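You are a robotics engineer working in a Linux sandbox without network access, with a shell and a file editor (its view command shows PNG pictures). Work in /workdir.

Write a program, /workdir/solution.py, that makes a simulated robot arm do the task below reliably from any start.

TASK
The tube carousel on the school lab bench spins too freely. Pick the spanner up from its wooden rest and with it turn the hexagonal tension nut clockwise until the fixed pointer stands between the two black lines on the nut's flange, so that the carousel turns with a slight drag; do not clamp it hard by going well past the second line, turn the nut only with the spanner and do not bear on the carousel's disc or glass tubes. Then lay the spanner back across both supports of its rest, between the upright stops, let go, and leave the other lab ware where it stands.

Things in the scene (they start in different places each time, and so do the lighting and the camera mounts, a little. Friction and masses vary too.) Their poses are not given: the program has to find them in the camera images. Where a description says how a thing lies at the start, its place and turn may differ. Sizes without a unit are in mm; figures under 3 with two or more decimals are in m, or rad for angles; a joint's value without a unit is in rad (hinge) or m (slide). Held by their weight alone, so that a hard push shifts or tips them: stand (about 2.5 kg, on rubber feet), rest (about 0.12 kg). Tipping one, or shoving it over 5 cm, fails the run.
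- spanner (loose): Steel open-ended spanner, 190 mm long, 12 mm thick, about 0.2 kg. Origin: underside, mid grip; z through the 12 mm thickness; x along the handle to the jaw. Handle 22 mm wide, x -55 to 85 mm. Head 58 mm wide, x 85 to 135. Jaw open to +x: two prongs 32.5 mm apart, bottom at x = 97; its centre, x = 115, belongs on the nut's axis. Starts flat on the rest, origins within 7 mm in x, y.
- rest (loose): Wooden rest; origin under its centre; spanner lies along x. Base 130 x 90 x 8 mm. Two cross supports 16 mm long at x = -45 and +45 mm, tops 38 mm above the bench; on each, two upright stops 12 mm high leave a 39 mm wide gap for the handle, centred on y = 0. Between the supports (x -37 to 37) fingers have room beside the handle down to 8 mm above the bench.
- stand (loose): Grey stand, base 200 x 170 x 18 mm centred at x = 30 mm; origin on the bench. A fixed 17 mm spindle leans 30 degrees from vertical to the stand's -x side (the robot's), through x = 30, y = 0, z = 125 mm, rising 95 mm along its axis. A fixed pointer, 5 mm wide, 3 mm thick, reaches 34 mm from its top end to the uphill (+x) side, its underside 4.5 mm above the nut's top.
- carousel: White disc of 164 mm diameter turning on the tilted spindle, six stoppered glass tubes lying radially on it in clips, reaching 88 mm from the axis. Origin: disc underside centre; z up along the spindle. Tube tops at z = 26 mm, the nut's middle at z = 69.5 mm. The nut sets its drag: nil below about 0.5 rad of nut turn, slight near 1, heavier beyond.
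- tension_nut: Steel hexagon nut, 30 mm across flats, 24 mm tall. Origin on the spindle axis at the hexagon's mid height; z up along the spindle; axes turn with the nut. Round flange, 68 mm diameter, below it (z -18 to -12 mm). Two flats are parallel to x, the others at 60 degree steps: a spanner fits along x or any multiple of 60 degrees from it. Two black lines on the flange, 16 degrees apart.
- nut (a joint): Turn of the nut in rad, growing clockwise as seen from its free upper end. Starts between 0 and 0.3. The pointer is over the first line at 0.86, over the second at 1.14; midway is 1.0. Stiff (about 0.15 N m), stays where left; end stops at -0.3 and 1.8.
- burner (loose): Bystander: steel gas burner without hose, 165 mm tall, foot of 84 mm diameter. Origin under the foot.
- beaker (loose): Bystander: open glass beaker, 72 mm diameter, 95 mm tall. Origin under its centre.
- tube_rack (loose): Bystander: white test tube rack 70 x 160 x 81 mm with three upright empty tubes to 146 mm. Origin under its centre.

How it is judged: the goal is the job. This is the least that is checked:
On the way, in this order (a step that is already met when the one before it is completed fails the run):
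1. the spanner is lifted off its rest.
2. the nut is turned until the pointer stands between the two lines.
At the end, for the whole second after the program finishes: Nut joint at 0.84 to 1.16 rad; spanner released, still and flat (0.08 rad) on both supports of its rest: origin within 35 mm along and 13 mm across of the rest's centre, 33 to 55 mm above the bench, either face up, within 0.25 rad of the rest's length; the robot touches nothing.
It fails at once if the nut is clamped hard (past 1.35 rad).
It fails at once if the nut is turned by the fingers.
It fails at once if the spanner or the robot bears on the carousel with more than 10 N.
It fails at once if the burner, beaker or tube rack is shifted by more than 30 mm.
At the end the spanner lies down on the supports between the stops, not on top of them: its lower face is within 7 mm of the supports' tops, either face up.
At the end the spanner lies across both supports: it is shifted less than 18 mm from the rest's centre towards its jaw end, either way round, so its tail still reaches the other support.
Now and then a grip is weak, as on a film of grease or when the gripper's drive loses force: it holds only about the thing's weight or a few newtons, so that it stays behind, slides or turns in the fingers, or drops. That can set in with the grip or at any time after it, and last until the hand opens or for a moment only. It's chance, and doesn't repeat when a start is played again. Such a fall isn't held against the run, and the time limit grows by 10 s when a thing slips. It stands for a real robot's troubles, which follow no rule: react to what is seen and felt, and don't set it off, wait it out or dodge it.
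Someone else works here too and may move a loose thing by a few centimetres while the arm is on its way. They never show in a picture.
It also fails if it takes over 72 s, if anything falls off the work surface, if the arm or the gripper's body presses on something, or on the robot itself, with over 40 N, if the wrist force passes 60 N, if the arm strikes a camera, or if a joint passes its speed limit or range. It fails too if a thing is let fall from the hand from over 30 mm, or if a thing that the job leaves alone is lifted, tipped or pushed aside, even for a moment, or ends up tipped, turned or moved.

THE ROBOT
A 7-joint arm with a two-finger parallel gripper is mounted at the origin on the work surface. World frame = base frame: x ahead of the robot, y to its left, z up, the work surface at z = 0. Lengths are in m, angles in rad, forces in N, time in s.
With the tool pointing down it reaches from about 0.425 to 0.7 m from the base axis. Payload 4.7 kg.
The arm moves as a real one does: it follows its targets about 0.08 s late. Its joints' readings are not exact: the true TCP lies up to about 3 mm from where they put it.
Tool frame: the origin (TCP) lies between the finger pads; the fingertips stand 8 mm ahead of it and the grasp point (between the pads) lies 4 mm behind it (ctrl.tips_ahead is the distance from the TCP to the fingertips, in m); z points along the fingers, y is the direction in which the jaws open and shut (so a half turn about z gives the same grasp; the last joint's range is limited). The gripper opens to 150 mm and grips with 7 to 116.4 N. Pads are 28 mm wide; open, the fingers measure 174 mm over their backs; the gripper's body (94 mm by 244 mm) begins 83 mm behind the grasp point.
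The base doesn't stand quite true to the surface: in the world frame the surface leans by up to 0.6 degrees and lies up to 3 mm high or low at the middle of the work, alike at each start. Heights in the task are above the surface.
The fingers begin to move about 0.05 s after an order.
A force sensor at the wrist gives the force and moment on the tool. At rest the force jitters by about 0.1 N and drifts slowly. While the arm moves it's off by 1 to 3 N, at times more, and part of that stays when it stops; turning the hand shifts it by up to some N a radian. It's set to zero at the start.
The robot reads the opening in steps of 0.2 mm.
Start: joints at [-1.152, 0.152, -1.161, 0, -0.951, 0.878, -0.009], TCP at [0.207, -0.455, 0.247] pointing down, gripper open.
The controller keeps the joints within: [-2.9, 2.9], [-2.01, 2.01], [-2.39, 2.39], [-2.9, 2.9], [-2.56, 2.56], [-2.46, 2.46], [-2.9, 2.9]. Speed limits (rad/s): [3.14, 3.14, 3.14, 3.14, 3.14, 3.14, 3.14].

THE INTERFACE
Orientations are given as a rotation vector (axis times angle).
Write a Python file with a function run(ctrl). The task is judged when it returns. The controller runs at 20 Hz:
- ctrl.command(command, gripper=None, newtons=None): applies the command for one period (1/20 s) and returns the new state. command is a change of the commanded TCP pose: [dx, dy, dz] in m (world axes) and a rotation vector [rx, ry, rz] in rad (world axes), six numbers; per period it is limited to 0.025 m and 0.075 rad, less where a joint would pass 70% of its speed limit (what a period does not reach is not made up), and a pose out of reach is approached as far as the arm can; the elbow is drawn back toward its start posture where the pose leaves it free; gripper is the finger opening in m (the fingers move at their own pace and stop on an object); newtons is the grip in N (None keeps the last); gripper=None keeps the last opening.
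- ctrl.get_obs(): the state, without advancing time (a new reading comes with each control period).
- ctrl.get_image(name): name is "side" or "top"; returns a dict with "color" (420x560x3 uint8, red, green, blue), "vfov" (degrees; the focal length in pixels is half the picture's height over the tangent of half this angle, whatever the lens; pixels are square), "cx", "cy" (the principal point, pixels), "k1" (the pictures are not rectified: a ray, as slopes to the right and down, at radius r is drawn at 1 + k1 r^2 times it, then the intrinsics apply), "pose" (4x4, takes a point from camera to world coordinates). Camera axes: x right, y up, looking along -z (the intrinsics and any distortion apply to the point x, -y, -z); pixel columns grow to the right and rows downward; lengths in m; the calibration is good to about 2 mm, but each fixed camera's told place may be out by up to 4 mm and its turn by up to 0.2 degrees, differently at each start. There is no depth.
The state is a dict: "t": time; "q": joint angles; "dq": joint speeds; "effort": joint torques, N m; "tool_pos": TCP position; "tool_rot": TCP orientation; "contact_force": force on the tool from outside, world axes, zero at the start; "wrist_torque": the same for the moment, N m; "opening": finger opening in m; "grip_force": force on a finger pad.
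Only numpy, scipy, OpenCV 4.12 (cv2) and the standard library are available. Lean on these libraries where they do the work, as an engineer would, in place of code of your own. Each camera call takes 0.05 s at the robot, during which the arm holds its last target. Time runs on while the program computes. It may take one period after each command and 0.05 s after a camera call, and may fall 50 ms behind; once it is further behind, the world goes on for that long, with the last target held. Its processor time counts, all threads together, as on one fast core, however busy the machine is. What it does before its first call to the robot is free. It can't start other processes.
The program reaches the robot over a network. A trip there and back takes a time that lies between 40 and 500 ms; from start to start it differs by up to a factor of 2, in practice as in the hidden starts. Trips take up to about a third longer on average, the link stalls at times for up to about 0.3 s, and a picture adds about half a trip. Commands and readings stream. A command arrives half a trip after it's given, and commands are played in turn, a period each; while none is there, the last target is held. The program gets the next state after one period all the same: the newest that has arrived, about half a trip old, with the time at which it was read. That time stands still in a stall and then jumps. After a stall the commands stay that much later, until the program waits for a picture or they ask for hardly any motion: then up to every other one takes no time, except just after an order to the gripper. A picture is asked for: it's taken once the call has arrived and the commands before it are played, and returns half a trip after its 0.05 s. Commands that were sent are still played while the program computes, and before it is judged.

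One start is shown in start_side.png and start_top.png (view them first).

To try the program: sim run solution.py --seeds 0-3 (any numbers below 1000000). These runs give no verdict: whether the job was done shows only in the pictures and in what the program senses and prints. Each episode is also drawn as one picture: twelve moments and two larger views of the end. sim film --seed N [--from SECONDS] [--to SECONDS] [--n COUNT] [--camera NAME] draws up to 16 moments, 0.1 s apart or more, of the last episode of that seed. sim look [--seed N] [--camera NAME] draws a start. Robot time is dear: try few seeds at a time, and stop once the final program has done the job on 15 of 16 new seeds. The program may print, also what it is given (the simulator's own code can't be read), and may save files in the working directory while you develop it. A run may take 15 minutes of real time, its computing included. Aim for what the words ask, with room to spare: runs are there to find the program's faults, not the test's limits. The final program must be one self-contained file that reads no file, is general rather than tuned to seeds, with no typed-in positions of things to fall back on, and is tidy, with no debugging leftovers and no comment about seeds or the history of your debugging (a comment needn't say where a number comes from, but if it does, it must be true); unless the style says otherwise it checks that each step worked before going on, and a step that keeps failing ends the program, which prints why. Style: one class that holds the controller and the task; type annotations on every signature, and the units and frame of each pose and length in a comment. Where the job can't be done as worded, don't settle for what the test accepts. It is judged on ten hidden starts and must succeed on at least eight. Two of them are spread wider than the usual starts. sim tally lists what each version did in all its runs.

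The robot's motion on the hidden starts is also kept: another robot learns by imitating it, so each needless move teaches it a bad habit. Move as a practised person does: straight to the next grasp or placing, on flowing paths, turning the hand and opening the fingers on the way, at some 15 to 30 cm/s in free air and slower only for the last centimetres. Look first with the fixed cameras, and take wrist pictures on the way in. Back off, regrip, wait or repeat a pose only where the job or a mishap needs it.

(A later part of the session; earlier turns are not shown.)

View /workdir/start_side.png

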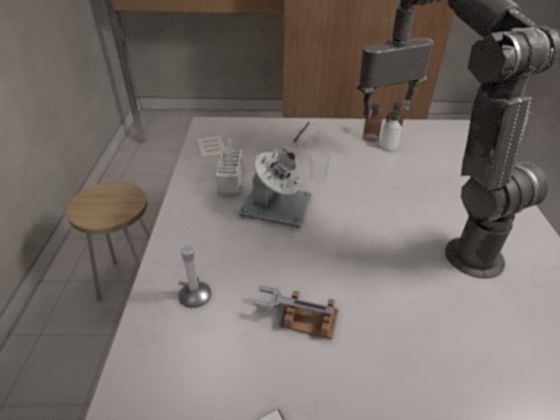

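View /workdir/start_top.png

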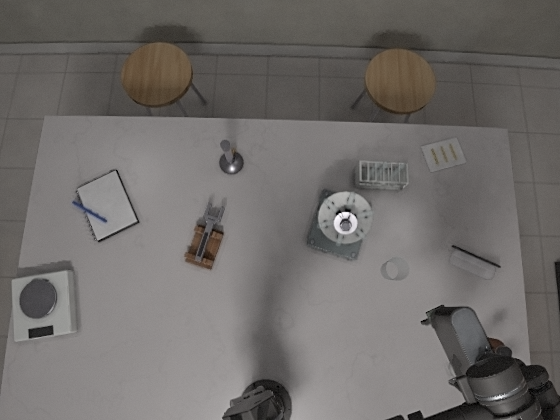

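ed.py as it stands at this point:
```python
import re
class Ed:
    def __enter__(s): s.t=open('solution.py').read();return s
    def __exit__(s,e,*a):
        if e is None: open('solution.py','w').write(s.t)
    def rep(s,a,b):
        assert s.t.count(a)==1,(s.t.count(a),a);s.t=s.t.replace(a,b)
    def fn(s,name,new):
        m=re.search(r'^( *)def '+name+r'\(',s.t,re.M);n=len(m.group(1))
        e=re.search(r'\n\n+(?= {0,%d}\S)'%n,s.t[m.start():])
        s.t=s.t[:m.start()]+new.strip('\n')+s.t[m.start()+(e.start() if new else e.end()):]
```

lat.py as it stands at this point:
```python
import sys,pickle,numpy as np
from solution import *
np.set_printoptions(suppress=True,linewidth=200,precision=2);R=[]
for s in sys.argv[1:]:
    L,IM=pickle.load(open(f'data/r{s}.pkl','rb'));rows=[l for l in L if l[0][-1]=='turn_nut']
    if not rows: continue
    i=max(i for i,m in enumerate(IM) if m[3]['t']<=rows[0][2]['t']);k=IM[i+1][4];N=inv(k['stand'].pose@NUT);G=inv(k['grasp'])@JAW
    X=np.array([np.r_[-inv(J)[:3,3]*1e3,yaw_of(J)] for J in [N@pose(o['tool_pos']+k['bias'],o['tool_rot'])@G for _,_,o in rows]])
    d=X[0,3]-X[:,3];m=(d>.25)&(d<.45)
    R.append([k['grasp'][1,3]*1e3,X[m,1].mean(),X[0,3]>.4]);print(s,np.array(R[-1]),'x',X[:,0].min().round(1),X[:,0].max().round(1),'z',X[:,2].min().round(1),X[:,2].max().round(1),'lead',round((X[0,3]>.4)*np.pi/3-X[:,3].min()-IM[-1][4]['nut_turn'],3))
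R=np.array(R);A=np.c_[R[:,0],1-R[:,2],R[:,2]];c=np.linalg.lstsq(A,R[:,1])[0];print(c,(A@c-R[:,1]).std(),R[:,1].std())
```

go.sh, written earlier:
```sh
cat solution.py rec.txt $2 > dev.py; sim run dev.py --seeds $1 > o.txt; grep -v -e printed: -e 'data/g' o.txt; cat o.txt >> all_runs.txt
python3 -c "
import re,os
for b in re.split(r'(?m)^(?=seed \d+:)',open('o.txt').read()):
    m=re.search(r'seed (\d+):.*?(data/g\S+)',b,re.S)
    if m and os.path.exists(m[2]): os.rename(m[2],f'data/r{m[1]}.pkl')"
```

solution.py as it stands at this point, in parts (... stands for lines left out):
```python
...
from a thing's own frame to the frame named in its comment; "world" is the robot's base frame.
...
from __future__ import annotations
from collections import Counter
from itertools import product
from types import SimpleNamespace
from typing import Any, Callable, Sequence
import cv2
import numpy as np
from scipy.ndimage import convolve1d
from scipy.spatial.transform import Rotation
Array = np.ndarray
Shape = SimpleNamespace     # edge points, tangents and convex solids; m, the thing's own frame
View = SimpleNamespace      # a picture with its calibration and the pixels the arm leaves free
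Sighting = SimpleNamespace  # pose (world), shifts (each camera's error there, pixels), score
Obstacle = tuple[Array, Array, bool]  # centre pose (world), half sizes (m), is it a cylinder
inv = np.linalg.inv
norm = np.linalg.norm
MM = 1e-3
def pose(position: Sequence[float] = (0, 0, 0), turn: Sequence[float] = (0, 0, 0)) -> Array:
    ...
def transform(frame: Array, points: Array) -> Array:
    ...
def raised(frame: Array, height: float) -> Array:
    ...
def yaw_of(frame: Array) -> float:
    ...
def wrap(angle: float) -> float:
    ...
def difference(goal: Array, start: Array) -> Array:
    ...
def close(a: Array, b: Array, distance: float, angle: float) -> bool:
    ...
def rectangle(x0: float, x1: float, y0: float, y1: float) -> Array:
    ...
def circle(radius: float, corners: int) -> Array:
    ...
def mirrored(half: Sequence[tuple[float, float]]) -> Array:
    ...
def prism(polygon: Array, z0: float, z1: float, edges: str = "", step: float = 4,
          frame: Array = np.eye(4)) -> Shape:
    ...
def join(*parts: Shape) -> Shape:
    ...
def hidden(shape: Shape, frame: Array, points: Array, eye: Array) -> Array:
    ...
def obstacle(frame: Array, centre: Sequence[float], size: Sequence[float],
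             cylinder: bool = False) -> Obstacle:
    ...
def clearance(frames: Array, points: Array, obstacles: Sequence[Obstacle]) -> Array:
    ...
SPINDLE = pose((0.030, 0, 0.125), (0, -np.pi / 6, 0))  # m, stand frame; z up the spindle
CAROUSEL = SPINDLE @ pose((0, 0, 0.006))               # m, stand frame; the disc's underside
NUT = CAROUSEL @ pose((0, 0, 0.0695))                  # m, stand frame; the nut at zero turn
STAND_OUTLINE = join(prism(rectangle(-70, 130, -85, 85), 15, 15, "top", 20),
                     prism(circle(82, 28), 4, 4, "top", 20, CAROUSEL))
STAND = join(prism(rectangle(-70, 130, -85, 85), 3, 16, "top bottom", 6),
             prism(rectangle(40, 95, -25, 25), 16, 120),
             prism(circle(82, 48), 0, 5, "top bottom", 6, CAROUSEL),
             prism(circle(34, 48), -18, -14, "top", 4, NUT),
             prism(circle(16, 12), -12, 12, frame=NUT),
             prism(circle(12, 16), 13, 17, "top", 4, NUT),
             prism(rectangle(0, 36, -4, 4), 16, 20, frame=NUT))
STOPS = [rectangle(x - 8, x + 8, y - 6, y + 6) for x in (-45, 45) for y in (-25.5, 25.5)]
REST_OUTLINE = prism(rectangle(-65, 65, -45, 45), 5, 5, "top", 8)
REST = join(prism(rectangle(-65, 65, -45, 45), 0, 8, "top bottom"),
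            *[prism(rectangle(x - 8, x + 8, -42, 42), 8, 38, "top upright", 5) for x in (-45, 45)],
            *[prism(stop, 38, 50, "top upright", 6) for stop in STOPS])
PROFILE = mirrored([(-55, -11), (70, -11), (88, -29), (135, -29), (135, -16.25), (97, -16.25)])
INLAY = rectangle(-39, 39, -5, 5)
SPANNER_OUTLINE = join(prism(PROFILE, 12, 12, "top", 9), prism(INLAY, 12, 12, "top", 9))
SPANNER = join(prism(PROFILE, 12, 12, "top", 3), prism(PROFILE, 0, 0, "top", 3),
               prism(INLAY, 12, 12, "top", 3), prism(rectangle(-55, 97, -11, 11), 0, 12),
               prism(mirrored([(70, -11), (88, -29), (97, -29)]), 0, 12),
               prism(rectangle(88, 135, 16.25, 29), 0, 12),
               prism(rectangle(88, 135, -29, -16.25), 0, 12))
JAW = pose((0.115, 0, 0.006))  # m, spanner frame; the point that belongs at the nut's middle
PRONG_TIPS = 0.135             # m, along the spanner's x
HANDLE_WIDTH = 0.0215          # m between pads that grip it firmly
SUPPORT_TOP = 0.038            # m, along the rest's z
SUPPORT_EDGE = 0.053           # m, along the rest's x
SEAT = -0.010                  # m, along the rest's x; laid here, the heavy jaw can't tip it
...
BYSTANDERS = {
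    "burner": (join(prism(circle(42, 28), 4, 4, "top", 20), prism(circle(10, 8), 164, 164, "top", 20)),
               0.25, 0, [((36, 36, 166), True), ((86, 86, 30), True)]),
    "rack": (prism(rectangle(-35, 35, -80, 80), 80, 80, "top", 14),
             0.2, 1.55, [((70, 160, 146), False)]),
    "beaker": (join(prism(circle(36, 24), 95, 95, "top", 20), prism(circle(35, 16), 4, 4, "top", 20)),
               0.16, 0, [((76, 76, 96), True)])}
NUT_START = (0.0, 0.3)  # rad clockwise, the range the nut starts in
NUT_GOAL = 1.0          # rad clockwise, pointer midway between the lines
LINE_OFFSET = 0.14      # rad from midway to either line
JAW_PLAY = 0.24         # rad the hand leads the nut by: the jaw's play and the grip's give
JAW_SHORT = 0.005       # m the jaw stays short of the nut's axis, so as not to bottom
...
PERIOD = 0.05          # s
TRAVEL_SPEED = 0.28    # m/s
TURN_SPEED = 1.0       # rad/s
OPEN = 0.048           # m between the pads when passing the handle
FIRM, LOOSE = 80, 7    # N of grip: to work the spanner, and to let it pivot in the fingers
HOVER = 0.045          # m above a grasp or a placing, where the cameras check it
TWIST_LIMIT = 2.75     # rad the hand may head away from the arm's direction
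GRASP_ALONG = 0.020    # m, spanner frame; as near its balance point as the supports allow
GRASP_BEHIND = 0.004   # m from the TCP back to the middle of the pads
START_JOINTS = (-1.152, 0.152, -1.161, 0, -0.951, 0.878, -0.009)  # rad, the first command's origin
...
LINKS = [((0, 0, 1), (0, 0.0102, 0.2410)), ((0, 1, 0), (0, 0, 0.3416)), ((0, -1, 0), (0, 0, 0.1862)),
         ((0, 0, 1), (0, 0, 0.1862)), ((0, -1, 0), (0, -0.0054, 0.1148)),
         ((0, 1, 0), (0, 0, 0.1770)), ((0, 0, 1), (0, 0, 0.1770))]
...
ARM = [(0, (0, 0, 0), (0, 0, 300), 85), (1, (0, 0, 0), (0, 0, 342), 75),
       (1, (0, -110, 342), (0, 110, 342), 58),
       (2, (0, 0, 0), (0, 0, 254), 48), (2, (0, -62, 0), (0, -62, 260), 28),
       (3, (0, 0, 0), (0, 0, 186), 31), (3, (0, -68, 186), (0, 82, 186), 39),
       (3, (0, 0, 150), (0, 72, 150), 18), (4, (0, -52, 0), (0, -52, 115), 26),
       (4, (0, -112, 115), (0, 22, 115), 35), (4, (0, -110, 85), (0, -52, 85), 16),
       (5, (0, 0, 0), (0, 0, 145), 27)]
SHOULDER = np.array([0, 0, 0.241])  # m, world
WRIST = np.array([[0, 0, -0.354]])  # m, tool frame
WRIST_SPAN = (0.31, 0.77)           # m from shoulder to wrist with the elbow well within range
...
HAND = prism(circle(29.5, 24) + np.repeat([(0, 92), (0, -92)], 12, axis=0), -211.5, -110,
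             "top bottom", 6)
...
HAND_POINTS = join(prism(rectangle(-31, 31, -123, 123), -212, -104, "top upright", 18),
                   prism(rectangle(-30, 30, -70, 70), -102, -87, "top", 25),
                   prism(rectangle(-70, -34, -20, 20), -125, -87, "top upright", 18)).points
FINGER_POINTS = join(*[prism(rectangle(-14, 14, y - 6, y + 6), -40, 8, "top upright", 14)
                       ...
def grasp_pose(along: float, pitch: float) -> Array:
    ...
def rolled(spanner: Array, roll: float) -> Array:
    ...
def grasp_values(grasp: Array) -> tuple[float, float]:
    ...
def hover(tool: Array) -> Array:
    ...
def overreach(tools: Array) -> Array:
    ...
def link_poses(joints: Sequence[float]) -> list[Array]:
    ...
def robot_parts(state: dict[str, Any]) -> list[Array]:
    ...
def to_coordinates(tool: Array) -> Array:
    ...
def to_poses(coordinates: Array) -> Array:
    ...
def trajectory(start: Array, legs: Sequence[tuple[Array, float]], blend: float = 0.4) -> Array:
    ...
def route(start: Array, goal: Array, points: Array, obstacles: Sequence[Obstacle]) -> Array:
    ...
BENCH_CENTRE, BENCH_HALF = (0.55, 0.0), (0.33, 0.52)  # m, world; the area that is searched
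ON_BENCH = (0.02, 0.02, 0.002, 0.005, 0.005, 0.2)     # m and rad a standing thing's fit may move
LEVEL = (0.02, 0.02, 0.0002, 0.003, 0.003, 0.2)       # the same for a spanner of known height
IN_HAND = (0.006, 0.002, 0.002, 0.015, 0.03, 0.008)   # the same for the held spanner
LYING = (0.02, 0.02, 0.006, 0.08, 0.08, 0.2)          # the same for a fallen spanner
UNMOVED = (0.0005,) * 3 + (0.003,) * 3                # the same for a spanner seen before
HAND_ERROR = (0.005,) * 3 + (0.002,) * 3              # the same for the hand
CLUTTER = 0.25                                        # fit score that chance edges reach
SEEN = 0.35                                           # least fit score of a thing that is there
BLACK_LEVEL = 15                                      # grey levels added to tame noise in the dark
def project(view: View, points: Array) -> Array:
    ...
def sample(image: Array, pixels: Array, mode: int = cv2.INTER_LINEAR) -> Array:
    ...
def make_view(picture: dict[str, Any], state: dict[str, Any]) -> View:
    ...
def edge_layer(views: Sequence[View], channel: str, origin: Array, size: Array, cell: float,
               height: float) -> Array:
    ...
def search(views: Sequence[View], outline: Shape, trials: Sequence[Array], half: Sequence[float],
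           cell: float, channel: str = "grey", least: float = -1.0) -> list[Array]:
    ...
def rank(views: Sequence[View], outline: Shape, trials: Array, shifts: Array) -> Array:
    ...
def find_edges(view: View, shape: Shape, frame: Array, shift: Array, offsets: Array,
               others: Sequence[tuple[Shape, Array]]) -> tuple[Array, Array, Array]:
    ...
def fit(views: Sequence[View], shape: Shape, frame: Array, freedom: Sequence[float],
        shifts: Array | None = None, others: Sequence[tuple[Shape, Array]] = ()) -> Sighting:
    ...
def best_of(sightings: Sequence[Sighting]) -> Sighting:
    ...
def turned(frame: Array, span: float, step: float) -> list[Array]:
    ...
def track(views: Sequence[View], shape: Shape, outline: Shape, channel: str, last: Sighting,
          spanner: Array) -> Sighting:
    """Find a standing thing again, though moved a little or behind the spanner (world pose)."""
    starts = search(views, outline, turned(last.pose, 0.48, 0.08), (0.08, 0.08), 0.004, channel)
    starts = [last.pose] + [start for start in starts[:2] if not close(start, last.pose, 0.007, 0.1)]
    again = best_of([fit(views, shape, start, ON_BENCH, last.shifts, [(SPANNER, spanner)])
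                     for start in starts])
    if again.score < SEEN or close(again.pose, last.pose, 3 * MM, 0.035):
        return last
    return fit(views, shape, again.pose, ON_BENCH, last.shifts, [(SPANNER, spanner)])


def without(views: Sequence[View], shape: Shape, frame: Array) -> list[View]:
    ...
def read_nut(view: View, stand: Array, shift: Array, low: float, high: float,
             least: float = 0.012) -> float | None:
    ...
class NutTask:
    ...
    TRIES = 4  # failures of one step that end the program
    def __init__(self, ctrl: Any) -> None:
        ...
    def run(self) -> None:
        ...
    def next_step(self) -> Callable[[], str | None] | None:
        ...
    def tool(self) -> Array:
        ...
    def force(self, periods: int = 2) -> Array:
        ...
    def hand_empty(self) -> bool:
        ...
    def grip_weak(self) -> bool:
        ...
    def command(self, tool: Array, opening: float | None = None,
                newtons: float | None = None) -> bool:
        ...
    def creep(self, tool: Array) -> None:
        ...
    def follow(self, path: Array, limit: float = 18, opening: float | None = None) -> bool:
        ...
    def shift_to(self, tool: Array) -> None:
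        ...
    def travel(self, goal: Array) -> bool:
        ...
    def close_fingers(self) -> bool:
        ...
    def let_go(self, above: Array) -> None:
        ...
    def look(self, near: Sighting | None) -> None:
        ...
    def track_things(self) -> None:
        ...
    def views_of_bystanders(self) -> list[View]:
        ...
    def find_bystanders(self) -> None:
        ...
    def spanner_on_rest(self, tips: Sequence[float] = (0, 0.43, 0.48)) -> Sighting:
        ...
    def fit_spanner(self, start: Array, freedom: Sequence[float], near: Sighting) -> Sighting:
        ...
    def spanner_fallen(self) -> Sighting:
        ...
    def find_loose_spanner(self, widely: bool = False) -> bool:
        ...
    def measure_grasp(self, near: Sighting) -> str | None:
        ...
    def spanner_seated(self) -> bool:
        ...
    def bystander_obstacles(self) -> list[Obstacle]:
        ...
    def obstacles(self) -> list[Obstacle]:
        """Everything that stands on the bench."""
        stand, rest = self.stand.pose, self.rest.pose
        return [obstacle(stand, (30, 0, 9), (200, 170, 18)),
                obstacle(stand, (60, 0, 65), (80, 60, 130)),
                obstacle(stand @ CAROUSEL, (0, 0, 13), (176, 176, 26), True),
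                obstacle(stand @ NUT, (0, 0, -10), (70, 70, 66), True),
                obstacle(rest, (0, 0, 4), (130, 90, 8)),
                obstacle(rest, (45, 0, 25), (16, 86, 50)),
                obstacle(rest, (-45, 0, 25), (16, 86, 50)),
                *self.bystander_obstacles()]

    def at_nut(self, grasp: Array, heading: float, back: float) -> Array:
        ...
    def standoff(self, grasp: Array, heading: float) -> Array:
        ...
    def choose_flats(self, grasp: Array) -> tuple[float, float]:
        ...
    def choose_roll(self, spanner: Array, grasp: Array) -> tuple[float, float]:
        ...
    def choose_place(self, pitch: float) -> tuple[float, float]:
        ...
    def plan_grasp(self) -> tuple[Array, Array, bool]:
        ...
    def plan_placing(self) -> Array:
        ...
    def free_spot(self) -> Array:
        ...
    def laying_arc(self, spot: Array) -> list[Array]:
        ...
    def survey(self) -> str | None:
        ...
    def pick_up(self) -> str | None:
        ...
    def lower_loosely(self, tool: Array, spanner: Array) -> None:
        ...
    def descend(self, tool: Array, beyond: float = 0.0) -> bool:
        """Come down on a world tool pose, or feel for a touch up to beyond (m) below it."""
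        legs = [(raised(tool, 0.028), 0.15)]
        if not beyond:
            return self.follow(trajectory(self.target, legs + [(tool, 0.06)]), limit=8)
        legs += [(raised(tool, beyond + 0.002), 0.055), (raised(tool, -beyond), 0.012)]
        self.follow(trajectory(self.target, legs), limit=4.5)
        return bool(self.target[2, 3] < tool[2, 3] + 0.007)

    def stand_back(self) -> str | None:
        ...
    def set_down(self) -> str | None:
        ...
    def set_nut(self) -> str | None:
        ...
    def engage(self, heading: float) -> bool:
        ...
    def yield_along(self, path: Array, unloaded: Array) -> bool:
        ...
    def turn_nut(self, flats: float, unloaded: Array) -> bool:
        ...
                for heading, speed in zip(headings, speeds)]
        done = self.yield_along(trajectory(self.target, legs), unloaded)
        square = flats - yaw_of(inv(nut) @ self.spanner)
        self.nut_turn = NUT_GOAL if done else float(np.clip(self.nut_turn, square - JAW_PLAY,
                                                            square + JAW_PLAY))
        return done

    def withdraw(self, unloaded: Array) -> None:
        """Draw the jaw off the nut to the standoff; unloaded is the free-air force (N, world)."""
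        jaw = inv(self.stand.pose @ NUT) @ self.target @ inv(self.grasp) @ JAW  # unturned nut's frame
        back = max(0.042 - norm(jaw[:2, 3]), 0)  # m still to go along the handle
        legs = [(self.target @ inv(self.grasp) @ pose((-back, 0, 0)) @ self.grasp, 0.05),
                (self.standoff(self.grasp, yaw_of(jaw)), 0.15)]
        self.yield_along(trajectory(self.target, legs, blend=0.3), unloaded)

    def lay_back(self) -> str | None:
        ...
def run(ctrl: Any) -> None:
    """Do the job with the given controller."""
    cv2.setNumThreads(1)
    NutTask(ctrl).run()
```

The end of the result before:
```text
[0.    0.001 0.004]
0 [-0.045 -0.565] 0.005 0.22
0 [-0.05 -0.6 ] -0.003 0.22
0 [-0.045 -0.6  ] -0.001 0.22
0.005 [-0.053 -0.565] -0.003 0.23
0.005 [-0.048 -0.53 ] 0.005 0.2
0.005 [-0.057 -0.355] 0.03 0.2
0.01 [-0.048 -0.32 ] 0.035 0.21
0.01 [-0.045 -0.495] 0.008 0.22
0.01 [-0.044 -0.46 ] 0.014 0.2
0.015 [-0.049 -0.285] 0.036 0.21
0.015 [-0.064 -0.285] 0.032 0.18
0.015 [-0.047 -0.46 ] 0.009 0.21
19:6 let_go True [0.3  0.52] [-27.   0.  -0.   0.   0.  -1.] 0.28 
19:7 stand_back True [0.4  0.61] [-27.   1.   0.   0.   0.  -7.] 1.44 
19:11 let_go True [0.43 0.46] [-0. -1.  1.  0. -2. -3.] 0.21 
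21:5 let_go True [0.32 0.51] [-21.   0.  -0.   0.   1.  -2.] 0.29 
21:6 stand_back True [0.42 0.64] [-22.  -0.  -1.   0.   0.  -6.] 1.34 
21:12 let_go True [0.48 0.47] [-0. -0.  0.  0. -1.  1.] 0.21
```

```bash
cd /workdir; awk 'length>100{print FILENAME":"FNR": "$0}' solution.py; wc -l solution.py; sed -n '/^class NutTask/,/planning$/p' solution.py; sed -n '/- the steps$/,/def pick_up/p;/def stand_back/,/def set_down/p;/def set_nut/,/def engage/p' solution.py
```

```bash
cd /workdir; bash go.sh 22-27 | grep -v -e close_fingers.True -e survey.None -e drawn -e withdraw | cut -c1-150
```

```text
solution.py:194:     "burner": (join(prism(circle(42, 28), 4, 4, "top", 20), prism(circle(10, 8), 164, 164, "top", 20)),
solution.py:198:     "beaker": (join(prism(circle(36, 24), 95, 95, "top", 20), prism(circle(35, 16), 4, 4, "top", 20)),
solution.py:221: LINKS = [((0, 0, 1), (0, 0.0102, 0.2410)), ((0, 1, 0), (0, 0, 0.3416)), ((0, -1, 0), (0, 0, 0.1862)),
solution.py:554:     starts = [last.pose] + [start for start in starts[:2] if not close(start, last.pose, 0.007, 0.1)]
solution.py:586:     visible = sample(view.free, pixels) * ~hidden(STAND, stand, points, view.eye).reshape(grey.shape)
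solution.py:687:         """Follow world tool poses; stop short if the force changes by limit (N) or the grip fails."""
solution.py:786:         """The best fit of a spanner on the rest, tipped jaw down over a support by one of tips (rad)."""
solution.py:863:                     and abs(z - SUPPORT_TOP) < 0.007 and abs(local[1, 0]) < 0.2 and abs(local[2, 0]) < 0.07)
solution.py:870:                 for name, frame in self.bystanders.items() for size, cylinder in BYSTANDERS[name][3]]
solution.py:889:         rise = 0.003 + 0.18 * max(back - 0.025, 0)  # m up the spindle, to pass over the flange's rim
solution.py:975:         return spots[np.argmin(20 * (crowding + awkward) + norm(spots[:, :2, 3] - here[:2], axis=1))]
solution.py:978:         """World tool poses that lower the drooping spanner about its tips to a spot (world pose)."""
solution.py:1050:         """Let a slipping spanner settle on what is just below it; both poses (world) are the ends."""
solution.py:1125:         return f"the nut stands at {self.nut_turn:.2f} rad" if engaged else "the jaw would not go on"
solution.py:1133:         aside = np.array([0, -0.5 * MM, 0])               # m, spanner axes; the nut's offset as felt
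solution.py:1202:         jaw = inv(self.stand.pose @ NUT) @ self.target @ inv(self.grasp) @ JAW  # unturned nut's frame
1233 solution.py
class NutTask:
    """Holds the controller and does the job. Each step returns None, or what went wrong."""

    TRIES = 4  # failures of one step that end the program

    def __init__(self, ctrl: Any) -> None:
        self.ctrl = ctrl
        self.state: dict[str, Any] = ctrl.get_obs()
        self.bias: Array = np.zeros(3)            # m, world; the hand as seen less as read
        self.target: Array = link_poses(START_JOINTS)[-1]  # commanded tool pose, world
        self.backdrop: list[Array] = []           # the first grey pictures, spanner painted out
        self.forces: list[Array] = []             # recent wrist forces, N, world axes
        self.views: list[View] = []               # the latest side and top views
        self.stand: Sighting | None = None
        self.rest: Sighting | None = None
        self.bystanders: dict[str, Array] = {}    # their poses, world
        self.spanner: Array | None = None         # where it was last known to be, world
        self.grasp: Array | None = None           # tool pose in the spanner frame while held
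        self.grasp_roll = 0.0                     # rad the hand was rolled by in taking it
        self.slipped = False                      # the spanner has moved in the present grip
        self.lost = False                         # it lies somewhere yet to be found
        self.nut_turn = float(np.mean(NUT_START))  # rad clockwise
        self.nut_set = False

    def run(self) -> None:
        """Take whichever step the state of the job calls for, until it is done."""
        failures: Counter[str] = Counter()
        while step := self.next_step():
            problem = step()
            if problem:
                failures[step.__name__] += 1
                print(f"{step.__name__}: {problem}")
                if failures[step.__name__] >= self.TRIES:
                    if step == self.set_nut and not self.slipped:
                        self.lay_back()
                    print(f"Stopped: {step.__name__} failed {self.TRIES} times.")
                    return
        print(f"Done: the nut stands at {self.nut_turn:.2f} rad and the spanner is on its rest.")

    def next_step(self) -> Callable[[], str | None] | None:
        """The step to take now, or None when the job is done."""
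        if self.spanner is None:
            return self.survey
        if self.lost:
            return self.stand_back
        if self.grasp is None:
            return None if self.nut_set and self.spanner_seated() else self.pick_up
        if self.slipped:
            return self.set_down
        return self.lay_back if self.nut_set else self.set_nut

    # ------------------------------------------------------------ moving and feeling

    def tool(self) -> Array:
        """The measured tool pose, world, corrected to agree with the cameras."""
        return pose(self.state["tool_pos"] + self.bias, self.state["tool_rot"])

    def force(self, periods: int = 2) -> Array:
        """The wrist force (N, world axes) averaged over the last periods."""
        return np.mean(self.forces[-periods:], axis=0)

    def hand_empty(self) -> bool:
        """Whether the fingers have shut further than the spanner would let them."""
        return self.state["opening"] < 0.008

    def grip_weak(self) -> bool:
        """Whether the pads press far less than ordered."""
        return self.state["grip_force"] < FIRM / 2

    def command(self, tool: Array, opening: float | None = None,
                newtons: float | None = None) -> bool:
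        """Command a world tool pose and an opening (m) for a period; was the reading new?"""
        before = self.state["t"]
        self.state = self.ctrl.command(difference(tool, self.target), opening, newtons)
        self.target = tool
        self.forces = self.forces[-9:] + [self.state["contact_force"]]
        return self.state["t"] > before

    def creep(self, tool: Array) -> None:
        """Command a world tool pose near contact, and hold it while the link is stalled."""
        for _ in range(10):
            if self.command(tool):
                return

    def follow(self, path: Array, limit: float = 18, opening: float | None = None) -> bool:
        """Follow world tool poses; stop short if the force changes by limit (N) or the grip fails."""
        unloaded = self.force(4)
        for index, tool in enumerate(path):
            self.command(tool, opening)
            if norm(self.force() - unloaded) > limit:
                self.shift_to(self.tool())
                return False
            if self.grasp is not None:
                if self.hand_empty() or (self.grip_weak() and not self.slipped):
                    self.shift_to(path[min(index + 1, len(path) - 1)])
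                    return False
                self.spanner = self.tool() @ inv(self.grasp)
        return True

    def shift_to(self, tool: Array) -> None:
        """Make a short unguarded move to a world tool pose, to brake or to ease a contact."""
        for step in trajectory(self.target, [(tool, 0.15)], blend=0.1):
            self.command(step)

    def travel(self, goal: Array) -> bool:
        """Go through free air to a world tool pose, setting an empty hand's opening on the way."""
        empty = self.grasp is None
        load = FINGER_POINTS if empty else transform(inv(self.grasp), SPANNER.points[::6])
        if self.slipped:
            load = np.vstack([load, transform(inv(grasp_pose(0, -np.pi / 2)), SPANNER.points[::6])])
        path = route(self.target, goal, np.vstack([HAND_POINTS, load]), self.obstacles())
        return self.follow(path, opening=OPEN if empty else None)

    def close_fingers(self) -> bool:
        """Shut the fingers; is the handle between them?"""
        for _ in range(24):
            self.command(self.target, 0.0, FIRM)
            if self.hand_empty():
                return False
            if not self.grip_weak() and self.state["opening"] < HANDLE_WIDTH + 2 * MM:
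                break
        return abs(self.state["opening"] - HANDLE_WIDTH) < 4 * MM

    def let_go(self, above: Array) -> None:
        """Open the fingers, rise clear above a world tool pose and see where the spanner lies."""
        self.grasp, self.slipped = None, False
        for _ in range(20):
            self.command(self.target, OPEN, FIRM)
            if self.state["opening"] > HANDLE_WIDTH + 6 * MM:
                break
        self.follow(trajectory(self.target, [(hover(above), 0.2)]), limit=np.inf)
        self.look(self.rest)
        self.find_loose_spanner()

    # ------------------------------------------------------------ seeing

    def look(self, near: Sighting | None) -> None:
        """Take both pictures, and see the hand with the camera shifts of a thing near it."""
        pictures = [self.ctrl.get_image(name) for name in ("side", "top")]
        self.state = self.ctrl.get_obs()
        self.forces = [self.state["contact_force"]]
        self.views = [make_view(picture, self.state) for picture in pictures]
        if self.spanner is None:
            return
        for view, backdrop in zip(self.views, self.backdrop):
            view.channels["change"] = view.channels["grey"] - backdrop
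        self.track_things()
        if not close(self.tool(), self.target, 5 * MM, 0.02):
            self.target = self.tool()  # the controller cut a command short
        views = [View(**{**vars(view), "free": view.free_for_hand}) for view in self.views]
        read = pose(self.state["tool_pos"], self.state["tool_rot"])
        hand = best_of([fit(views, HAND, start, HAND_ERROR, near.shifts)
                        for start in (read, self.tool())])
        if hand.score >= SEEN and close(hand.pose, read, 0.012, 0.02):
            bias = (hand.pose - read)[:3, 3]
            self.target, self.bias = pose(bias - self.bias) @ self.target, bias

    def track_things(self) -> None:
        """Follow whatever someone has moved since the last look."""
        self.rest = track(self.views, REST, REST_OUTLINE, "wood", self.rest, self.spanner)
        self.stand = track(self.views, STAND, STAND_OUTLINE, "grey", self.stand, self.spanner)
        views = self.views_of_bystanders()
        for name, frame in self.bystanders.items():
            outline, least, _, _ = BYSTANDERS[name]
            for found in search(views, outline, [frame], (0.06, 0.06), 0.004, least=least):
                self.bystanders[name] = found

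    def views_of_bystanders(self) -> list[View]:
        """The latest views with the stand, the rest and the spanner blanked out."""
        views = without(without(self.views, STAND, self.stand.pose), REST, self.rest.pose)
        return without(views, SPANNER, self.spanner)

    def find_bystanders(self) -> None:
        """Find the burner, the tube rack and the beaker, as far as they show round the stand."""
        views = self.views_of_bystanders()
        middle = pose((BENCH_CENTRE[0], self.stand.pose[1, 3], 0))  # world
        for name, (outline, least, span, _) in BYSTANDERS.items():
            half = BENCH_HALF - 1.2 * np.abs(outline.points[:, :2]).max()
            for found in search(views, outline, turned(middle, span, 0.1), half, 0.004,
                                least=least)[:1]:
                self.bystanders[name] = found
                views = without(views, outline, found)

    def spanner_on_rest(self, tips: Sequence[float] = (0, 0.43, 0.48)) -> Sighting:
        """The best fit of a spanner on the rest, tipped jaw down over a support by one of tips (rad)."""
        edge = self.rest.pose @ pose((SUPPORT_EDGE, 0, SUPPORT_TOP))  # world
        trials = [level @ pose(turn=(0, tip, 0)) @ pose((-SUPPORT_EDGE, 0, 0))
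                  for level in turned(edge, 0.15, 0.05) for tip in tips]
        starts = search(self.views, SPANNER_OUTLINE, trials, (0.04, 0.022), 0.0025)
        return best_of([self.fit_spanner(start, LEVEL, self.rest) for start in starts[:3]])

    def fit_spanner(self, start: Array, freedom: Sequence[float], near: Sighting) -> Sighting:
        """Fit the spanner from a world pose, with the camera shifts of a thing near it."""
        return fit(self.views, SPANNER, start, freedom, near.shifts,
                   [(REST, self.rest.pose), (STAND, self.stand.pose)])

    def spanner_fallen(self) -> Sighting:
        """The best fit of a spanner among what is new in the pictures near its last known place."""
        # Height of its origin (m) and pitch (rad): flat, or propped on the stand or the rest.
        lies = [(0, 0), (0.018, 0), (0.014, 0.1), (0.007, -0.12), (0.030, 0.22), (0.044, 0.33),
                (0.058, 0.44), (0.016, -0.3), (0.026, -0.48)]
        trials = [level @ pose(turn=(0, pitch, 0)) for height, pitch in lies
                  for level in turned(pose((*self.spanner[:2, 3], height)), np.pi, 0.07)]
        starts = search(self.views, SPANNER_OUTLINE, trials, (0.2, 0.2), 0.003, "change")
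        found = best_of([self.fit_spanner(start, LYING, self.rest) for start in starts[:10]])
        if found.pose[2, 2] > np.cos(0.07):
            found.pose = pose(found.pose[:3, 3], (0, 0, yaw_of(found.pose)))
        return found

    def find_loose_spanner(self, widely: bool = False) -> bool:
        """Find the spanner where it was or on its rest; widely, also where it may have fallen."""
        found = self.fit_spanner(self.spanner, UNMOVED, self.rest)
        found.score += 0.03  # other places must fit clearly better
        found = best_of([found, self.spanner_on_rest()])
        if self.spanner[2, 3] < SUPPORT_TOP / 2:
            start = search(self.views, SPANNER_OUTLINE, turned(self.spanner, 0.2, 0.05),
                           (0.05, 0.05), 0.0025, "change")[0]
            found = best_of([found, self.fit_spanner(start, LEVEL, self.rest)])
        if widely:
            found = best_of([found, self.spanner_fallen()])
        self.lost = found.score < SEEN
        if not self.lost:
            self.spanner = found.pose
        return not self.lost

    def measure_grasp(self, near: Sighting) -> str | None:
        """Measure the held spanner with the camera shifts of a thing nearby; has it slipped?"""
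        if self.hand_empty():
            self.slipped = True
            return "the spanner has left the fingers"
        tool = self.tool()
        centred = grasp_pose(*grasp_values(self.grasp))
        centred[2, 3] = self.grasp[2, 3]
        # A handle taken with a rolled hand stays a little askew, which widens the opening.
        askew = np.clip((self.state["opening"] - HANDLE_WIDTH) / 0.010, 0, abs(self.grasp_roll))
        expected = rolled(tool @ inv(centred), -np.sign(self.grasp_roll) * askew)  # world
        found = self.fit_spanner(expected, IN_HAND, near)
        if found.score < SEEN + 0.1:
            trials = tool @ inv([grasp_pose(along, pitch) for along in np.arange(-0.06, 0.08, 0.005)
                                 for pitch in np.arange(-2.35, 0.6, 0.035)])
            trials = trials[transform(trials, SPANNER_OUTLINE.points)[..., 2].min(1) > 0]
            starts = rank(self.views, SPANNER_OUTLINE, trials, near.shifts)
            other = best_of([self.fit_spanner(start, IN_HAND, near) for start in starts[:5]])
            if other.score > max(found.score + 0.05, SEEN):
                found = other
        change = difference(inv(expected @ JAW) @ found.pose @ JAW, np.eye(4))  # jaw frame
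        if norm(change[:3]) < 0.007:
            change /= 2  # within the noise: the sight of the hand tells as much
        change[1] = np.clip(change[1], -0.7 * MM, 0.7 * MM)  # the fingers centre the handle
        self.spanner = expected @ JAW @ pose(change[:3], change[3:]) @ inv(JAW)
        self.grasp = inv(self.spanner) @ tool
        if (self.grip_weak() or found.score < CLUTTER + 0.03
                or not close(self.spanner, expected, 0.015, 0.15)):
            self.slipped = True
        return "the spanner is slipping in the fingers" if self.slipped else None

    def spanner_seated(self) -> bool:
        """Whether the spanner lies flat across both supports, between the stops."""
        local = inv(self.rest.pose) @ self.spanner  # spanner pose, rest frame
        x, y, z = local[:3, 3] * np.sign([local[0, 0], 1, 1])
        return bool(not self.lost and -0.028 < x < 0.005 and abs(y) < 0.011
                    and abs(z - SUPPORT_TOP) < 0.007 and abs(local[1, 0]) < 0.2 and abs(local[2, 0]) < 0.07)

    # ------------------------------------------------------------ planning
    # ------------------------------------------------------------ the steps

    def survey(self) -> str | None:
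        """Find everything while the arm is out of the way."""
        self.look(None)
        trials = turned(pose((*BENCH_CENTRE, 0)), np.pi / 2, 0.08)
        stands = search(self.views, STAND_OUTLINE, trials, BENCH_HALF, 0.007)
        rests = search(self.views, REST_OUTLINE, trials, BENCH_HALF, 0.005, "wood")
        self.stand = best_of([fit(self.views, STAND, start, ON_BENCH) for start in stands[:3]])
        self.rest = best_of([fit(self.views, REST, start, ON_BENCH) for start in rests[:2]])
        spanner = self.spanner_on_rest(np.arange(0, 0.5, 0.08))
        for name, found in (("stand", self.stand), ("rest", self.rest), ("spanner", spanner)):
            if found.score < SEEN:
                return f"the {name} is not to be seen"
        self.spanner = spanner.pose
        self.find_bystanders()
        self.backdrop = [np.log(cv2.inpaint(view.colour.mean(2).astype(np.uint8),
                                            np.uint8(blank.free < view.free), 3,
                                            cv2.INPAINT_TELEA) + np.float32(BLACK_LEVEL))
                         for view, blank in zip(self.views,
                                                without(self.views, SPANNER, self.spanner))]
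        turn = read_nut(self.views[1], self.stand.pose, self.stand.shifts[1],
                        NUT_START[0] - 0.08, NUT_START[1] + 0.08)
        if turn is not None:
            self.nut_turn = float(np.clip(turn, *NUT_START))
        return None

    def pick_up(self) -> str | None:
    def stand_back(self) -> str | None:
        """Take the empty hand just out of the cameras' way, and search for the spanner."""
        outward = np.arctan2(self.spanner[1, 3], self.spanner[0, 3])
        outward += -0.5 if outward < 0 or self.target[1, 3] > self.spanner[1, 3] - 0.1 else 0.6
        aside = np.array([[0.40 * np.cos(outward), 0.40 * np.sin(outward), 0.26, 0, 0, outward]])
        self.travel(to_poses(aside)[0])
        self.look(self.rest)
        return None if self.find_loose_spanner(widely=True) else "the spanner is not to be seen"

    def set_down(self) -> str | None:
    def set_nut(self) -> str | None:
        """Put the jaw on the nut, turn it to the marks, draw it off and read the marks."""
        flats, _ = self.choose_flats(self.grasp)
        for _ in range(3):
            arrived = self.travel(self.standoff(self.grasp, flats - self.nut_turn))
            self.look(self.stand)
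            if problem := self.measure_grasp(self.stand):
                return problem
            if not arrived:
                return "the hand had to stop on its way"
            if close(self.standoff(self.grasp, flats - self.nut_turn), self.target, 0.025, 0.12):
                break
        unloaded = self.force()
        engaged = self.engage(flats - self.nut_turn)
        turned_fully = engaged and self.turn_nut(flats, unloaded)
        self.withdraw(unloaded)
        self.look(self.stand)
        problem = self.measure_grasp(self.stand)
        top = (self.views[1], self.stand.pose, self.stand.shifts[1])
        seen = read_nut(*top, self.nut_turn - 0.12, self.nut_turn + 0.12)
        if seen is None or problem or not turned_fully:
            seen = read_nut(*top, -0.1, 1.35, least=0.03)
        if seen is not None:
            self.nut_turn = seen
        trusted = seen is not None or (turned_fully and not problem)
        self.nut_set = trusted and abs(self.nut_turn - NUT_GOAL) < 0.1
        if problem or self.nut_set:
            return problem
        return f"the nut stands at {self.nut_turn:.2f} rad" if engaged else "the jaw would not go on"

    def engage(self, heading: float) -> bool:
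```

```text
seed 22: ran (25.6 s, 1.35 s of it while the program computed)
  peaks (forces smoothed over 0.04 s; joint_speed as a share of its limit): {'wrist_N': 5.45, 'joint_speed': 0.43}
      4.5-  4.5 find_loose_spanner True [-5.424  0.529 38.482] [ 0.    -0.002 -0.043] sc 0.51
      4.5-  5.7 descend True dF 2.4 q3 -1.52 op 48.1 gf 0
      7.6-  7.6 measure_grasp None [18.282 -0.308  1.768] [0.    0.002 0.002] sc 0.52
     10.5- 10.5 measure_grasp None [19.364  0.266  1.851] [0.002 0.002 0.001] sc 0.53
     10.5- 13.8 engage True dF 2.1 q3 -1.67 op 21.5 gf 80 nut-in-jaw [ 4.6    0.444 -3.35 ]
     13.8- 16.9 turn_nut True dF 5.9 q3 -1.80 op 21.5 gf 80 nut 1.000 (1.0471975511965976,) nut-in-jaw [ 5.154  0.626 -5.294]
     18.7- 18.7 measure_grasp None [18.93   0.652  0.389] [-0.002 -0.001  0.   ] sc 0.51
      7.6- 18.7 set_nut None dF 6.4 q3 -1.94 op 21.5 gf 80 nut 0.975 () read 0.9751603530875352
     21.3- 21.3 measure_grasp None [19.043 -0.064  0.697] [-0.    -0.004 -0.   ] sc 0.52
     21.3- 22.7 descend True dF 4.4 q3 -1.55 op 21.5 gf 80
     24.0- 24.0 find_loose_spanner True [-10.22   -0.481  38.439] [ 0.    -0.001 -0.002] sc 0.54
    Done: the nut stands at 0.98 rad and the spanner is on its rest.
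seed 23: ran (24.9 s, 1.52 s of it while the program computed)
  peaks (forces smoothed over 0.04 s; joint_speed as a share of its limit): {'wrist_N': 7.53, 'joint_speed': 0.44}
      4.4-  4.4 find_loose_spanner True [ 2.189 -0.937 38.463] [ 0.    -0.001 -0.005] sc 0.48
      4.4-  5.7 descend True dF 3.1 q3 -1.40 op 48.1 gf 0
      7.3-  7.3 measure_grasp None [12.172 -0.199  2.645] [ 0.002 -0.     0.001] sc 0.47
      9.9-  9.9 measure_grasp None [11.218  0.415  1.575] [-0.004  0.008  0.003] sc 0.47
      9.9- 13.4 engage True dF 2.5 q3 -2.05 op 21.5 gf 80 nut-in-jaw [ 6.154  0.329 -3.417]
     13.4- 16.4 turn_nut True dF 6.9 q3 -1.97 op 21.5 gf 80 nut 1.000 (1.0471975511965976,) nut-in-jaw [ 0.359  0.418 -5.734]
     18.3- 18.3 measure_grasp None [11.743  0.716  1.774] [-0.003 -0.013 -0.   ] sc 0.55
      7.3- 18.3 set_nut None dF 7.0 q3 -2.10 op 21.5 gf 80 nut 1.000 () read None
     20.5- 20.5 measure_grasp None [11.351 -0.287  2.716] [ 0.003 -0.022 -0.   ] sc 0.44
     20.5- 22.0 descend True dF 2.8 q3 -1.47 op 21.5 gf 80
     23.4- 23.4 find_loose_spanner True [-9.916 -0.689 38.462] [ 0.    -0.001 -0.002] sc 0.49
    Done: the nut stands at 1.00 rad and the spanner is on its rest.
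seed 24: ran (25.62 s, 1.44 s of it while the program computed)
  peaks (forces smoothed over 0.04 s; joint_speed as a share of its limit): {'wrist_N': 6.09, 'joint_speed': 0.38}
      4.6-  4.6 find_loose_spanner True [ 1.234  3.136 38.296] [ 0.    0.   -0.01] sc 0.54
      4.6-  5.9 descend True dF 2.5 q3 -1.27 op 48.1 gf 0
      7.6-  7.6 measure_grasp None [12.384 -0.433  2.48 ] [0.002 0.081 0.001] sc 0.48
      9.9-  9.9 measure_grasp None [11.181  0.718  0.857] [-0.004  0.077 -0.001] sc 0.51
      9.9- 13.2 engage True dF 3.2 q3 -2.18 op 21.5 gf 80 nut-in-jaw [ 6.229  0.662 -3.432]
     13.2- 16.7 turn_nut True dF 7.7 q3 -2.05 op 21.5 gf 80 nut 1.000 (0.0,) nut-in-jaw [ 4.45  -0.709 -5.347]
     18.6- 18.6 measure_grasp None [10.542  0.221 -0.166] [ 0.002  0.077 -0.   ] sc 0.57
      7.6- 18.6 set_nut None dF 7.2 q3 -2.18 op 21.5 gf 80 nut 0.962 () read 0.9617674218860656
     21.1- 21.1 measure_grasp None [11.343  0.012  0.755] [ 0.001  0.066 -0.001] sc 0.46
     21.1- 22.6 descend True dF 4.6 q3 -1.34 op 21.5 gf 80
     24.0- 24.0 find_loose_spanner True [-10.348   0.032  38.052] [ 0. -0. -0.] sc 0.52
    Done: the nut stands at 0.96 rad and the spanner is on its rest.
seed 25: ran (26.62 s, 1.31 s of it while the program computed)
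  peaks (forces smoothed over 0.04 s; joint_speed as a share of its limit): {'wrist_N': 7.67, 'joint_speed': 0.38}
      4.6-  4.6 find_loose_spanner True [-4.917 -1.962 38.225] [-0.    -0.002  0.015] sc 0.44
      4.6-  5.9 descend True dF 2.6 q3 -1.15 op 48.1 gf 0
      7.6-  7.6 measure_grasp None [17.479  0.527  1.832] [-0.002  0.16   0.   ] sc 0.47
     11.1- 11.1 measure_grasp None [18.875 -0.172  0.779] [-0.002  0.166 -0.002] sc 0.52
     11.1- 14.4 engage True dF 1.8 q3 -2.05 op 21.5 gf 80 nut-in-jaw [ 5.699  0.646 -3.386]
     14.4- 17.5 turn_nut True dF 5.9 q3 -1.98 op 21.5 gf 80 nut 1.000 (1.0471975511965976,) nut-in-jaw [ 0.124 -0.203 -2.947]
     19.4- 19.4 measure_grasp None [17.972  0.221 -0.713] [-0.004  0.167 -0.002] sc 0.53
      7.6- 19.4 set_nut None dF 9.1 q3 -2.10 op 21.5 gf 80 nut 0.980 () read 0.9800992194764429
     22.3- 22.3 measure_grasp None [17.691  0.372 -0.632] [-0.003  0.161 -0.001] sc 0.46
     22.3- 23.8 descend True dF 6.8 q3 -1.17 op 21.5 gf 80
     25.1- 25.1 find_loose_spanner True [-10.248  -0.21   38.177] [-0.    -0.001 -0.   ] sc 0.42
    Done: the nut stands at 0.98 rad and the spanner is on its rest.
seed 26: ran (24.0 s, 1.54 s of it while the program computed)
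  peaks (forces smoothed over 0.04 s; joint_speed as a share of its limit): {'wrist_N': 5.1, 'joint_speed': 0.6}
      4.1-  4.1 find_loose_spanner True [ 0.601 -1.682 38.059] [ 0.     0.    -0.017] sc 0.43
      4.1-  5.4 descend True dF 2.1 q3 -1.51 op 48.1 gf 0
      6.9-  6.9 measure_grasp None [12.269 -0.205  2.018] [-0.002 -0.004  0.   ] sc 0.36
      9.1-  9.1 measure_grasp None [11.189 -0.005  0.104] [-0.006  0.006 -0.001] sc 0.53
      9.1- 12.5 engage True dF 2.5 q3 -2.00 op 21.5 gf 80 nut-in-jaw [ 5.624  0.54  -3.515]
     12.5- 15.6 turn_nut True dF 5.6 q3 -1.84 op 21.5 gf 80 nut 1.000 (0.0,) nut-in-jaw [ 1.453 -0.261 -3.208]
     17.5- 17.5 measure_grasp None [11.082  0.218  0.547] [-0.009  0.006  0.   ] sc 0.53
      6.9- 17.5 set_nut None dF 5.7 q3 -2.00 op 21.5 gf 80 nut 0.999 () read 0.9989929023714879
     19.6- 19.6 measure_grasp None [13.279 -0.658  1.064] [-0.    -0.004 -0.   ] sc 0.38
     19.6- 21.2 descend True dF 4.2 q3 -1.54 op 21.5 gf 80
     22.4- 22.4 find_loose_spanner True [-10.087  -0.285  38.259] [ 0.    -0.001 -0.001] sc 0.41
    Done: the nut stands at 1.00 rad and the spanner is on its rest.
seed 27: ran (26.62 s, 1.19 s of it while the program computed)
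  peaks (forces smoothed over 0.04 s; joint_speed as a share of its limit): {'wrist_N': 16.04, 'joint_speed': 0.32}
      5.1-  5.1 find_loose_spanner True [-2.46   2.73  38.609] [ 0.    -0.003 -0.026] sc 0.54
      5.1-  6.3 descend True dF 1.6 q3 -1.17 op 48.1 gf 0
      8.1-  8.1 measure_grasp None [16.897  0.415  2.185] [-0.003 -0.002 -0.002] sc 0.51
     11.1- 11.1 measure_grasp None [14.31   0.635 -1.764] [-0.003  0.024  0.   ] sc 0.52
     11.1- 14.4 engage True dF 2.3 q3 -2.08 op 21.5 gf 80 nut-in-jaw [ 6.468  0.656 -3.439]
     14.4- 17.5 turn_nut True dF 6.3 q3 -1.93 op 21.5 gf 80 nut 1.000 (0.0,) nut-in-jaw [ 4.862 -0.61  -4.646]
     19.5- 19.5 measure_grasp None [15.761  0.585 -1.85 ] [ 0.002  0.012 -0.   ] sc 0.63
      8.1- 19.5 set_nut None dF 6.1 q3 -2.08 op 21.5 gf 80 nut 0.955 () read 0.955416326479799
     22.1- 22.1 measure_grasp None [16.746 -0.151 -0.374] [-0.002 -0.    -0.   ] sc 0.53
     22.1- 23.5 descend True dF 13.8 q3 -1.20 op 21.5 gf 80
     25.1- 25.1 find_loose_spanner True [-10.242  -0.003  38.385] [ 0.    -0.001 -0.   ] sc 0.51
    Done: the nut stands at 0.96 rad and the spanner is on its rest.
6 run
```

```bash
cd /workdir; python3 - <<'E'
from ed import Ed
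with Ed() as e:
    e.rep('4, 4, "top", 20), prism(circle(10, 8)','4, 4, "top", 20),\n                    prism(circle(10, 8)')
    e.rep('95, 95, "top", 20), prism(circle(35, 16)','95, 95, "top", 20),\n                    prism(circle(35, 16)')
    e.rep('''(0, 0, 0.3416)), ((0, -1, 0), (0, 0, 0.1862)),
         ((0, 0, 1), (0, 0, 0.1862)), ((0, -1, 0), (0, -0.0054, 0.1148)),
         ((0, 1, 0), (0, 0, 0.1770)), ((0, 0, 1)''','''(0, 0, 0.3416)),
         ((0, -1, 0), (0, 0, 0.1862)), ((0, 0, 1), (0, 0, 0.1862)),
         ((0, -1, 0), (0, -0.0054, 0.1148)), ((0, 1, 0), (0, 0, 0.1770)),
         ((0, 0, 1)''')
    e.rep("starts = [last.pose] + [start for start in starts[:2] if not close(start, last.pose, 0.007, 0.1)]","moved = [start for start in starts[:2] if not close(start, last.pose, 0.007, 0.1)]")
    e.rep("                     for start in starts])\n    if again","                     for start in [last.pose] + moved])\n    if again")
    e.rep("    visible = sample(view.free, pixels) * ~hidden(STAND, stand, points, view.eye).reshape(grey.shape)","    covered = hidden(STAND, stand, points, view.eye).reshape(grey.shape)\n    visible = sample(view.free, pixels) * ~covered")
    e.rep("Follow world tool poses; stop short if the force changes by limit (N) or the grip fails.","""Follow world tool poses, setting the fingers' opening (m) on the way.

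        Stops short, returning False, if the force changes by limit (N) or the grip fails.
        """)
    e.rep("The best fit of a spanner on the rest, tipped jaw down over a support by one of tips (rad).","The best fit of a spanner on the rest, tipped jaw down by one of tips (rad).")
    e.rep("< 0.007 and abs(local[1, 0])","< 0.007\n                    and abs(local[1, 0])")
    e.rep("self.bystanders.items() for size,","self.bystanders.items()\n                for size,")
    e.rep("# m up the spindle, to pass over the flange's rim","# m up the spindle, clear of the flange")
    e.rep("        return spots[np.argmin(20 * (crowding + awkward) + norm(spots[:, :2, 3] - here[:2], axis=1))]","        way = norm(spots[:, :2, 3] - here[:2], axis=1)  # m\n        return spots[np.argmin(20 * (crowding + awkward) + way)]")
    e.rep("World tool poses that lower the drooping spanner about its tips to a spot (world pose).","Tool poses that lower the drooping spanner about its tips to a spot (all world).")
    e.rep("Let a slipping spanner settle on what is just below it; both poses (world) are the ends.","Let a slipping spanner settle just below, where tool and spanner (world poses) end.")
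    e.rep('''        return f"the nut stands at {self.nut_turn:.2f} rad" if engaged else "the jaw would not go on"''','''        if not engaged:
            return "the jaw would not go on the nut"
        return f"the nut stands at about {self.nut_turn:.2f} rad"''')
    e.rep("# m, spanner axes; the nut's offset as felt","# m, spanner axes; aim, adjusted by feel")
    e.rep("        jaw = inv(self.stand.pose @ NUT) @ self.target @ inv(self.grasp) @ JAW  # unturned nut's frame","        nut = self.stand.pose @ NUT                           # at zero turn, world\n        jaw = inv(nut) @ self.target @ inv(self.grasp) @ JAW  # in that nut's frame")
    e.rep("def withdraw(self, unloaded: Array) -> None:","def withdraw(self, unloaded: Array) -> bool:")
    e.rep("        self.yield_along(trajectory(self.target, legs, blend=0.3), unloaded)","        return self.yield_along(trajectory(self.target, legs, blend=0.3), unloaded)")
    e.rep("        self.withdraw(unloaded)\n","""        if not any(self.withdraw(unloaded) or self.hand_empty() for _ in range(self.TRIES)):
            raise RuntimeError("the jaw is stuck on the nut")
""")
    e.rep('''                    print(f"Stopped: {step.__name__} failed {self.TRIES} times.")
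                    return
''','''                    raise RuntimeError(f"{step.__name__} failed {self.TRIES} times: {problem}")
''')
    e.rep("    NutTask(ctrl).run()",'''    try:
        NutTask(ctrl).run()
    except RuntimeError as reason:
        print(f"Stopped: {reason}.")''')
    e.rep('f"Done: the nut stands at {self.nut_turn:.2f} rad and the spanner is on its rest."','f"Done: nut at about {self.nut_turn:.2f} rad, spanner on its rest."')
    e.rep('''        return [obstacle(stand, (30, 0, 9)''','''        return [obstacle(np.eye(4), (0, 0, 150), (190, 190, 300), True),
                obstacle(stand, (30, 0, 9)''')
    e.rep("Everything that stands on the bench.","Everything that stands on the bench, the robot's base included.")
    e.rep("legs + [(tool, 0.06)]), limit=8)","legs + [(tool, 0.06)]), limit=10)")
    e.rep("legs), limit=4.5)","legs), limit=6)")
    e.rep("    def look(self, near: Sighting | None) -> None:","    def look(self, near: Sighting | None) -> None:")
    e.rep("        if self.spanner is None:\n            return\n        for view","        if near is None:\n            return\n        for view")
    e.rep("        tool = self.tool()\n        centred = grasp_pose(*grasp_values(self.grasp))\n","        tool = self.tool()                               # world\n        centred = grasp_pose(*grasp_values(self.grasp))  # tool pose, spanner frame\n")
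    e.rep('''        read = pose(self.state["tool_pos"], self.state["tool_rot"])
''','''        read = pose(self.state["tool_pos"], self.state["tool_rot"])  # tool pose, world
''')
    e.rep("        aside = np.array([[0.40","        # Upright and to one side of where it fell: m and rad, world.\n        aside = np.array([[0.40")
E
awk 'length>100{print FNR": "$0}' solution.py; python3 - <<'E'
import ast,re
t=open('/workdir/solution.py').read();T=ast.parse(t)
for n in ast.walk(T):
    if isinstance(n,ast.FunctionDef):
        if n.returns is None or any(a.annotation is None and a.arg!='self' for a in n.args.args): print('unannotated',n.name)
        if len(re.findall(r'\b'+n.name+r'\b',t))<2 and n.name!='__init__': print('unused',n.name)
for m in set(re.findall(r'(?m)^([A-Z_]+)\b',t)):
    if len(re.findall(r'\b'+m+r'\b',t))<2: print('unused',m)
E
bash go.sh 14 | cut -c1-150; python3 lat.py 14
```

```text
seed 14: ran (25.88 s, 1.68 s of it while the program computed)
  peaks (forces smoothed over 0.04 s; joint_speed as a share of its limit): {'wrist_N': 8.39, 'joint_speed': 0.46}
      0.0-  0.3 survey None  nut 0.224 ()
      4.6-  4.6 find_loose_spanner True [-1.027  1.322 38.349] [ 0.    -0.002 -0.04 ] sc 0.55
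      4.6-  5.9 descend True dF 2.8 q3 -1.23 op 48.1 gf 0
      5.9-  6.3 close_fingers True dF 0.6 q3 -1.23 op 22.1 gf 80
      7.4-  7.4 measure_grasp None [14.389 -0.278  1.975] [-0.06  -0.001  0.   ] sc 0.44
     10.3- 10.3 measure_grasp None [13.598  0.28  -0.568] [-0.063  0.001  0.001] sc 0.45
     10.3- 13.6 engage True dF 2.3 q3 -2.17 op 22.1 gf 80 nut-in-jaw [ 5.546  0.537 -3.46 ]
     13.6- 16.9 turn_nut True dF 5.6 q3 -2.05 op 22.1 gf 78 nut 1.000 (0.0,) nut-in-jaw [ 3.213  1.651 -3.937]
     16.9- 18.3 withdraw True dF 3.7 q3 -2.04 op 22.1 gf 78
     18.9- 18.9 measure_grasp None [13.601 -0.557 -1.512] [-0.072 -0.002 -0.001] sc 0.46
      7.4- 18.9 set_nut None dF 5.2 q3 -2.17 op 22.1 gf 80 nut 1.059 () read 1.0586007581404413
     21.5- 21.5 measure_grasp None [14.066 -0.389 -0.624] [-0.062 -0.01  -0.   ] sc 0.45
     21.5- 23.1 descend True dF 2.0 q3 -1.29 op 22.1 gf 78
     24.4- 24.4 find_loose_spanner True [-11.164  -1.081  38.008] [ 0.   -0.   -0.01] sc 0.57
    Done: nut at about 1.06 rad, spanner on its rest.
seed 14 drawn, picture: /workdir/pics/film_67_14.png
1 run
14 [ 0.28 -1.58  0.  ] x -6.2 -3.0 z 1.3 4.1 lead 0.169
[-0.41 -1.46  0.  ] 0.0 0.0
```

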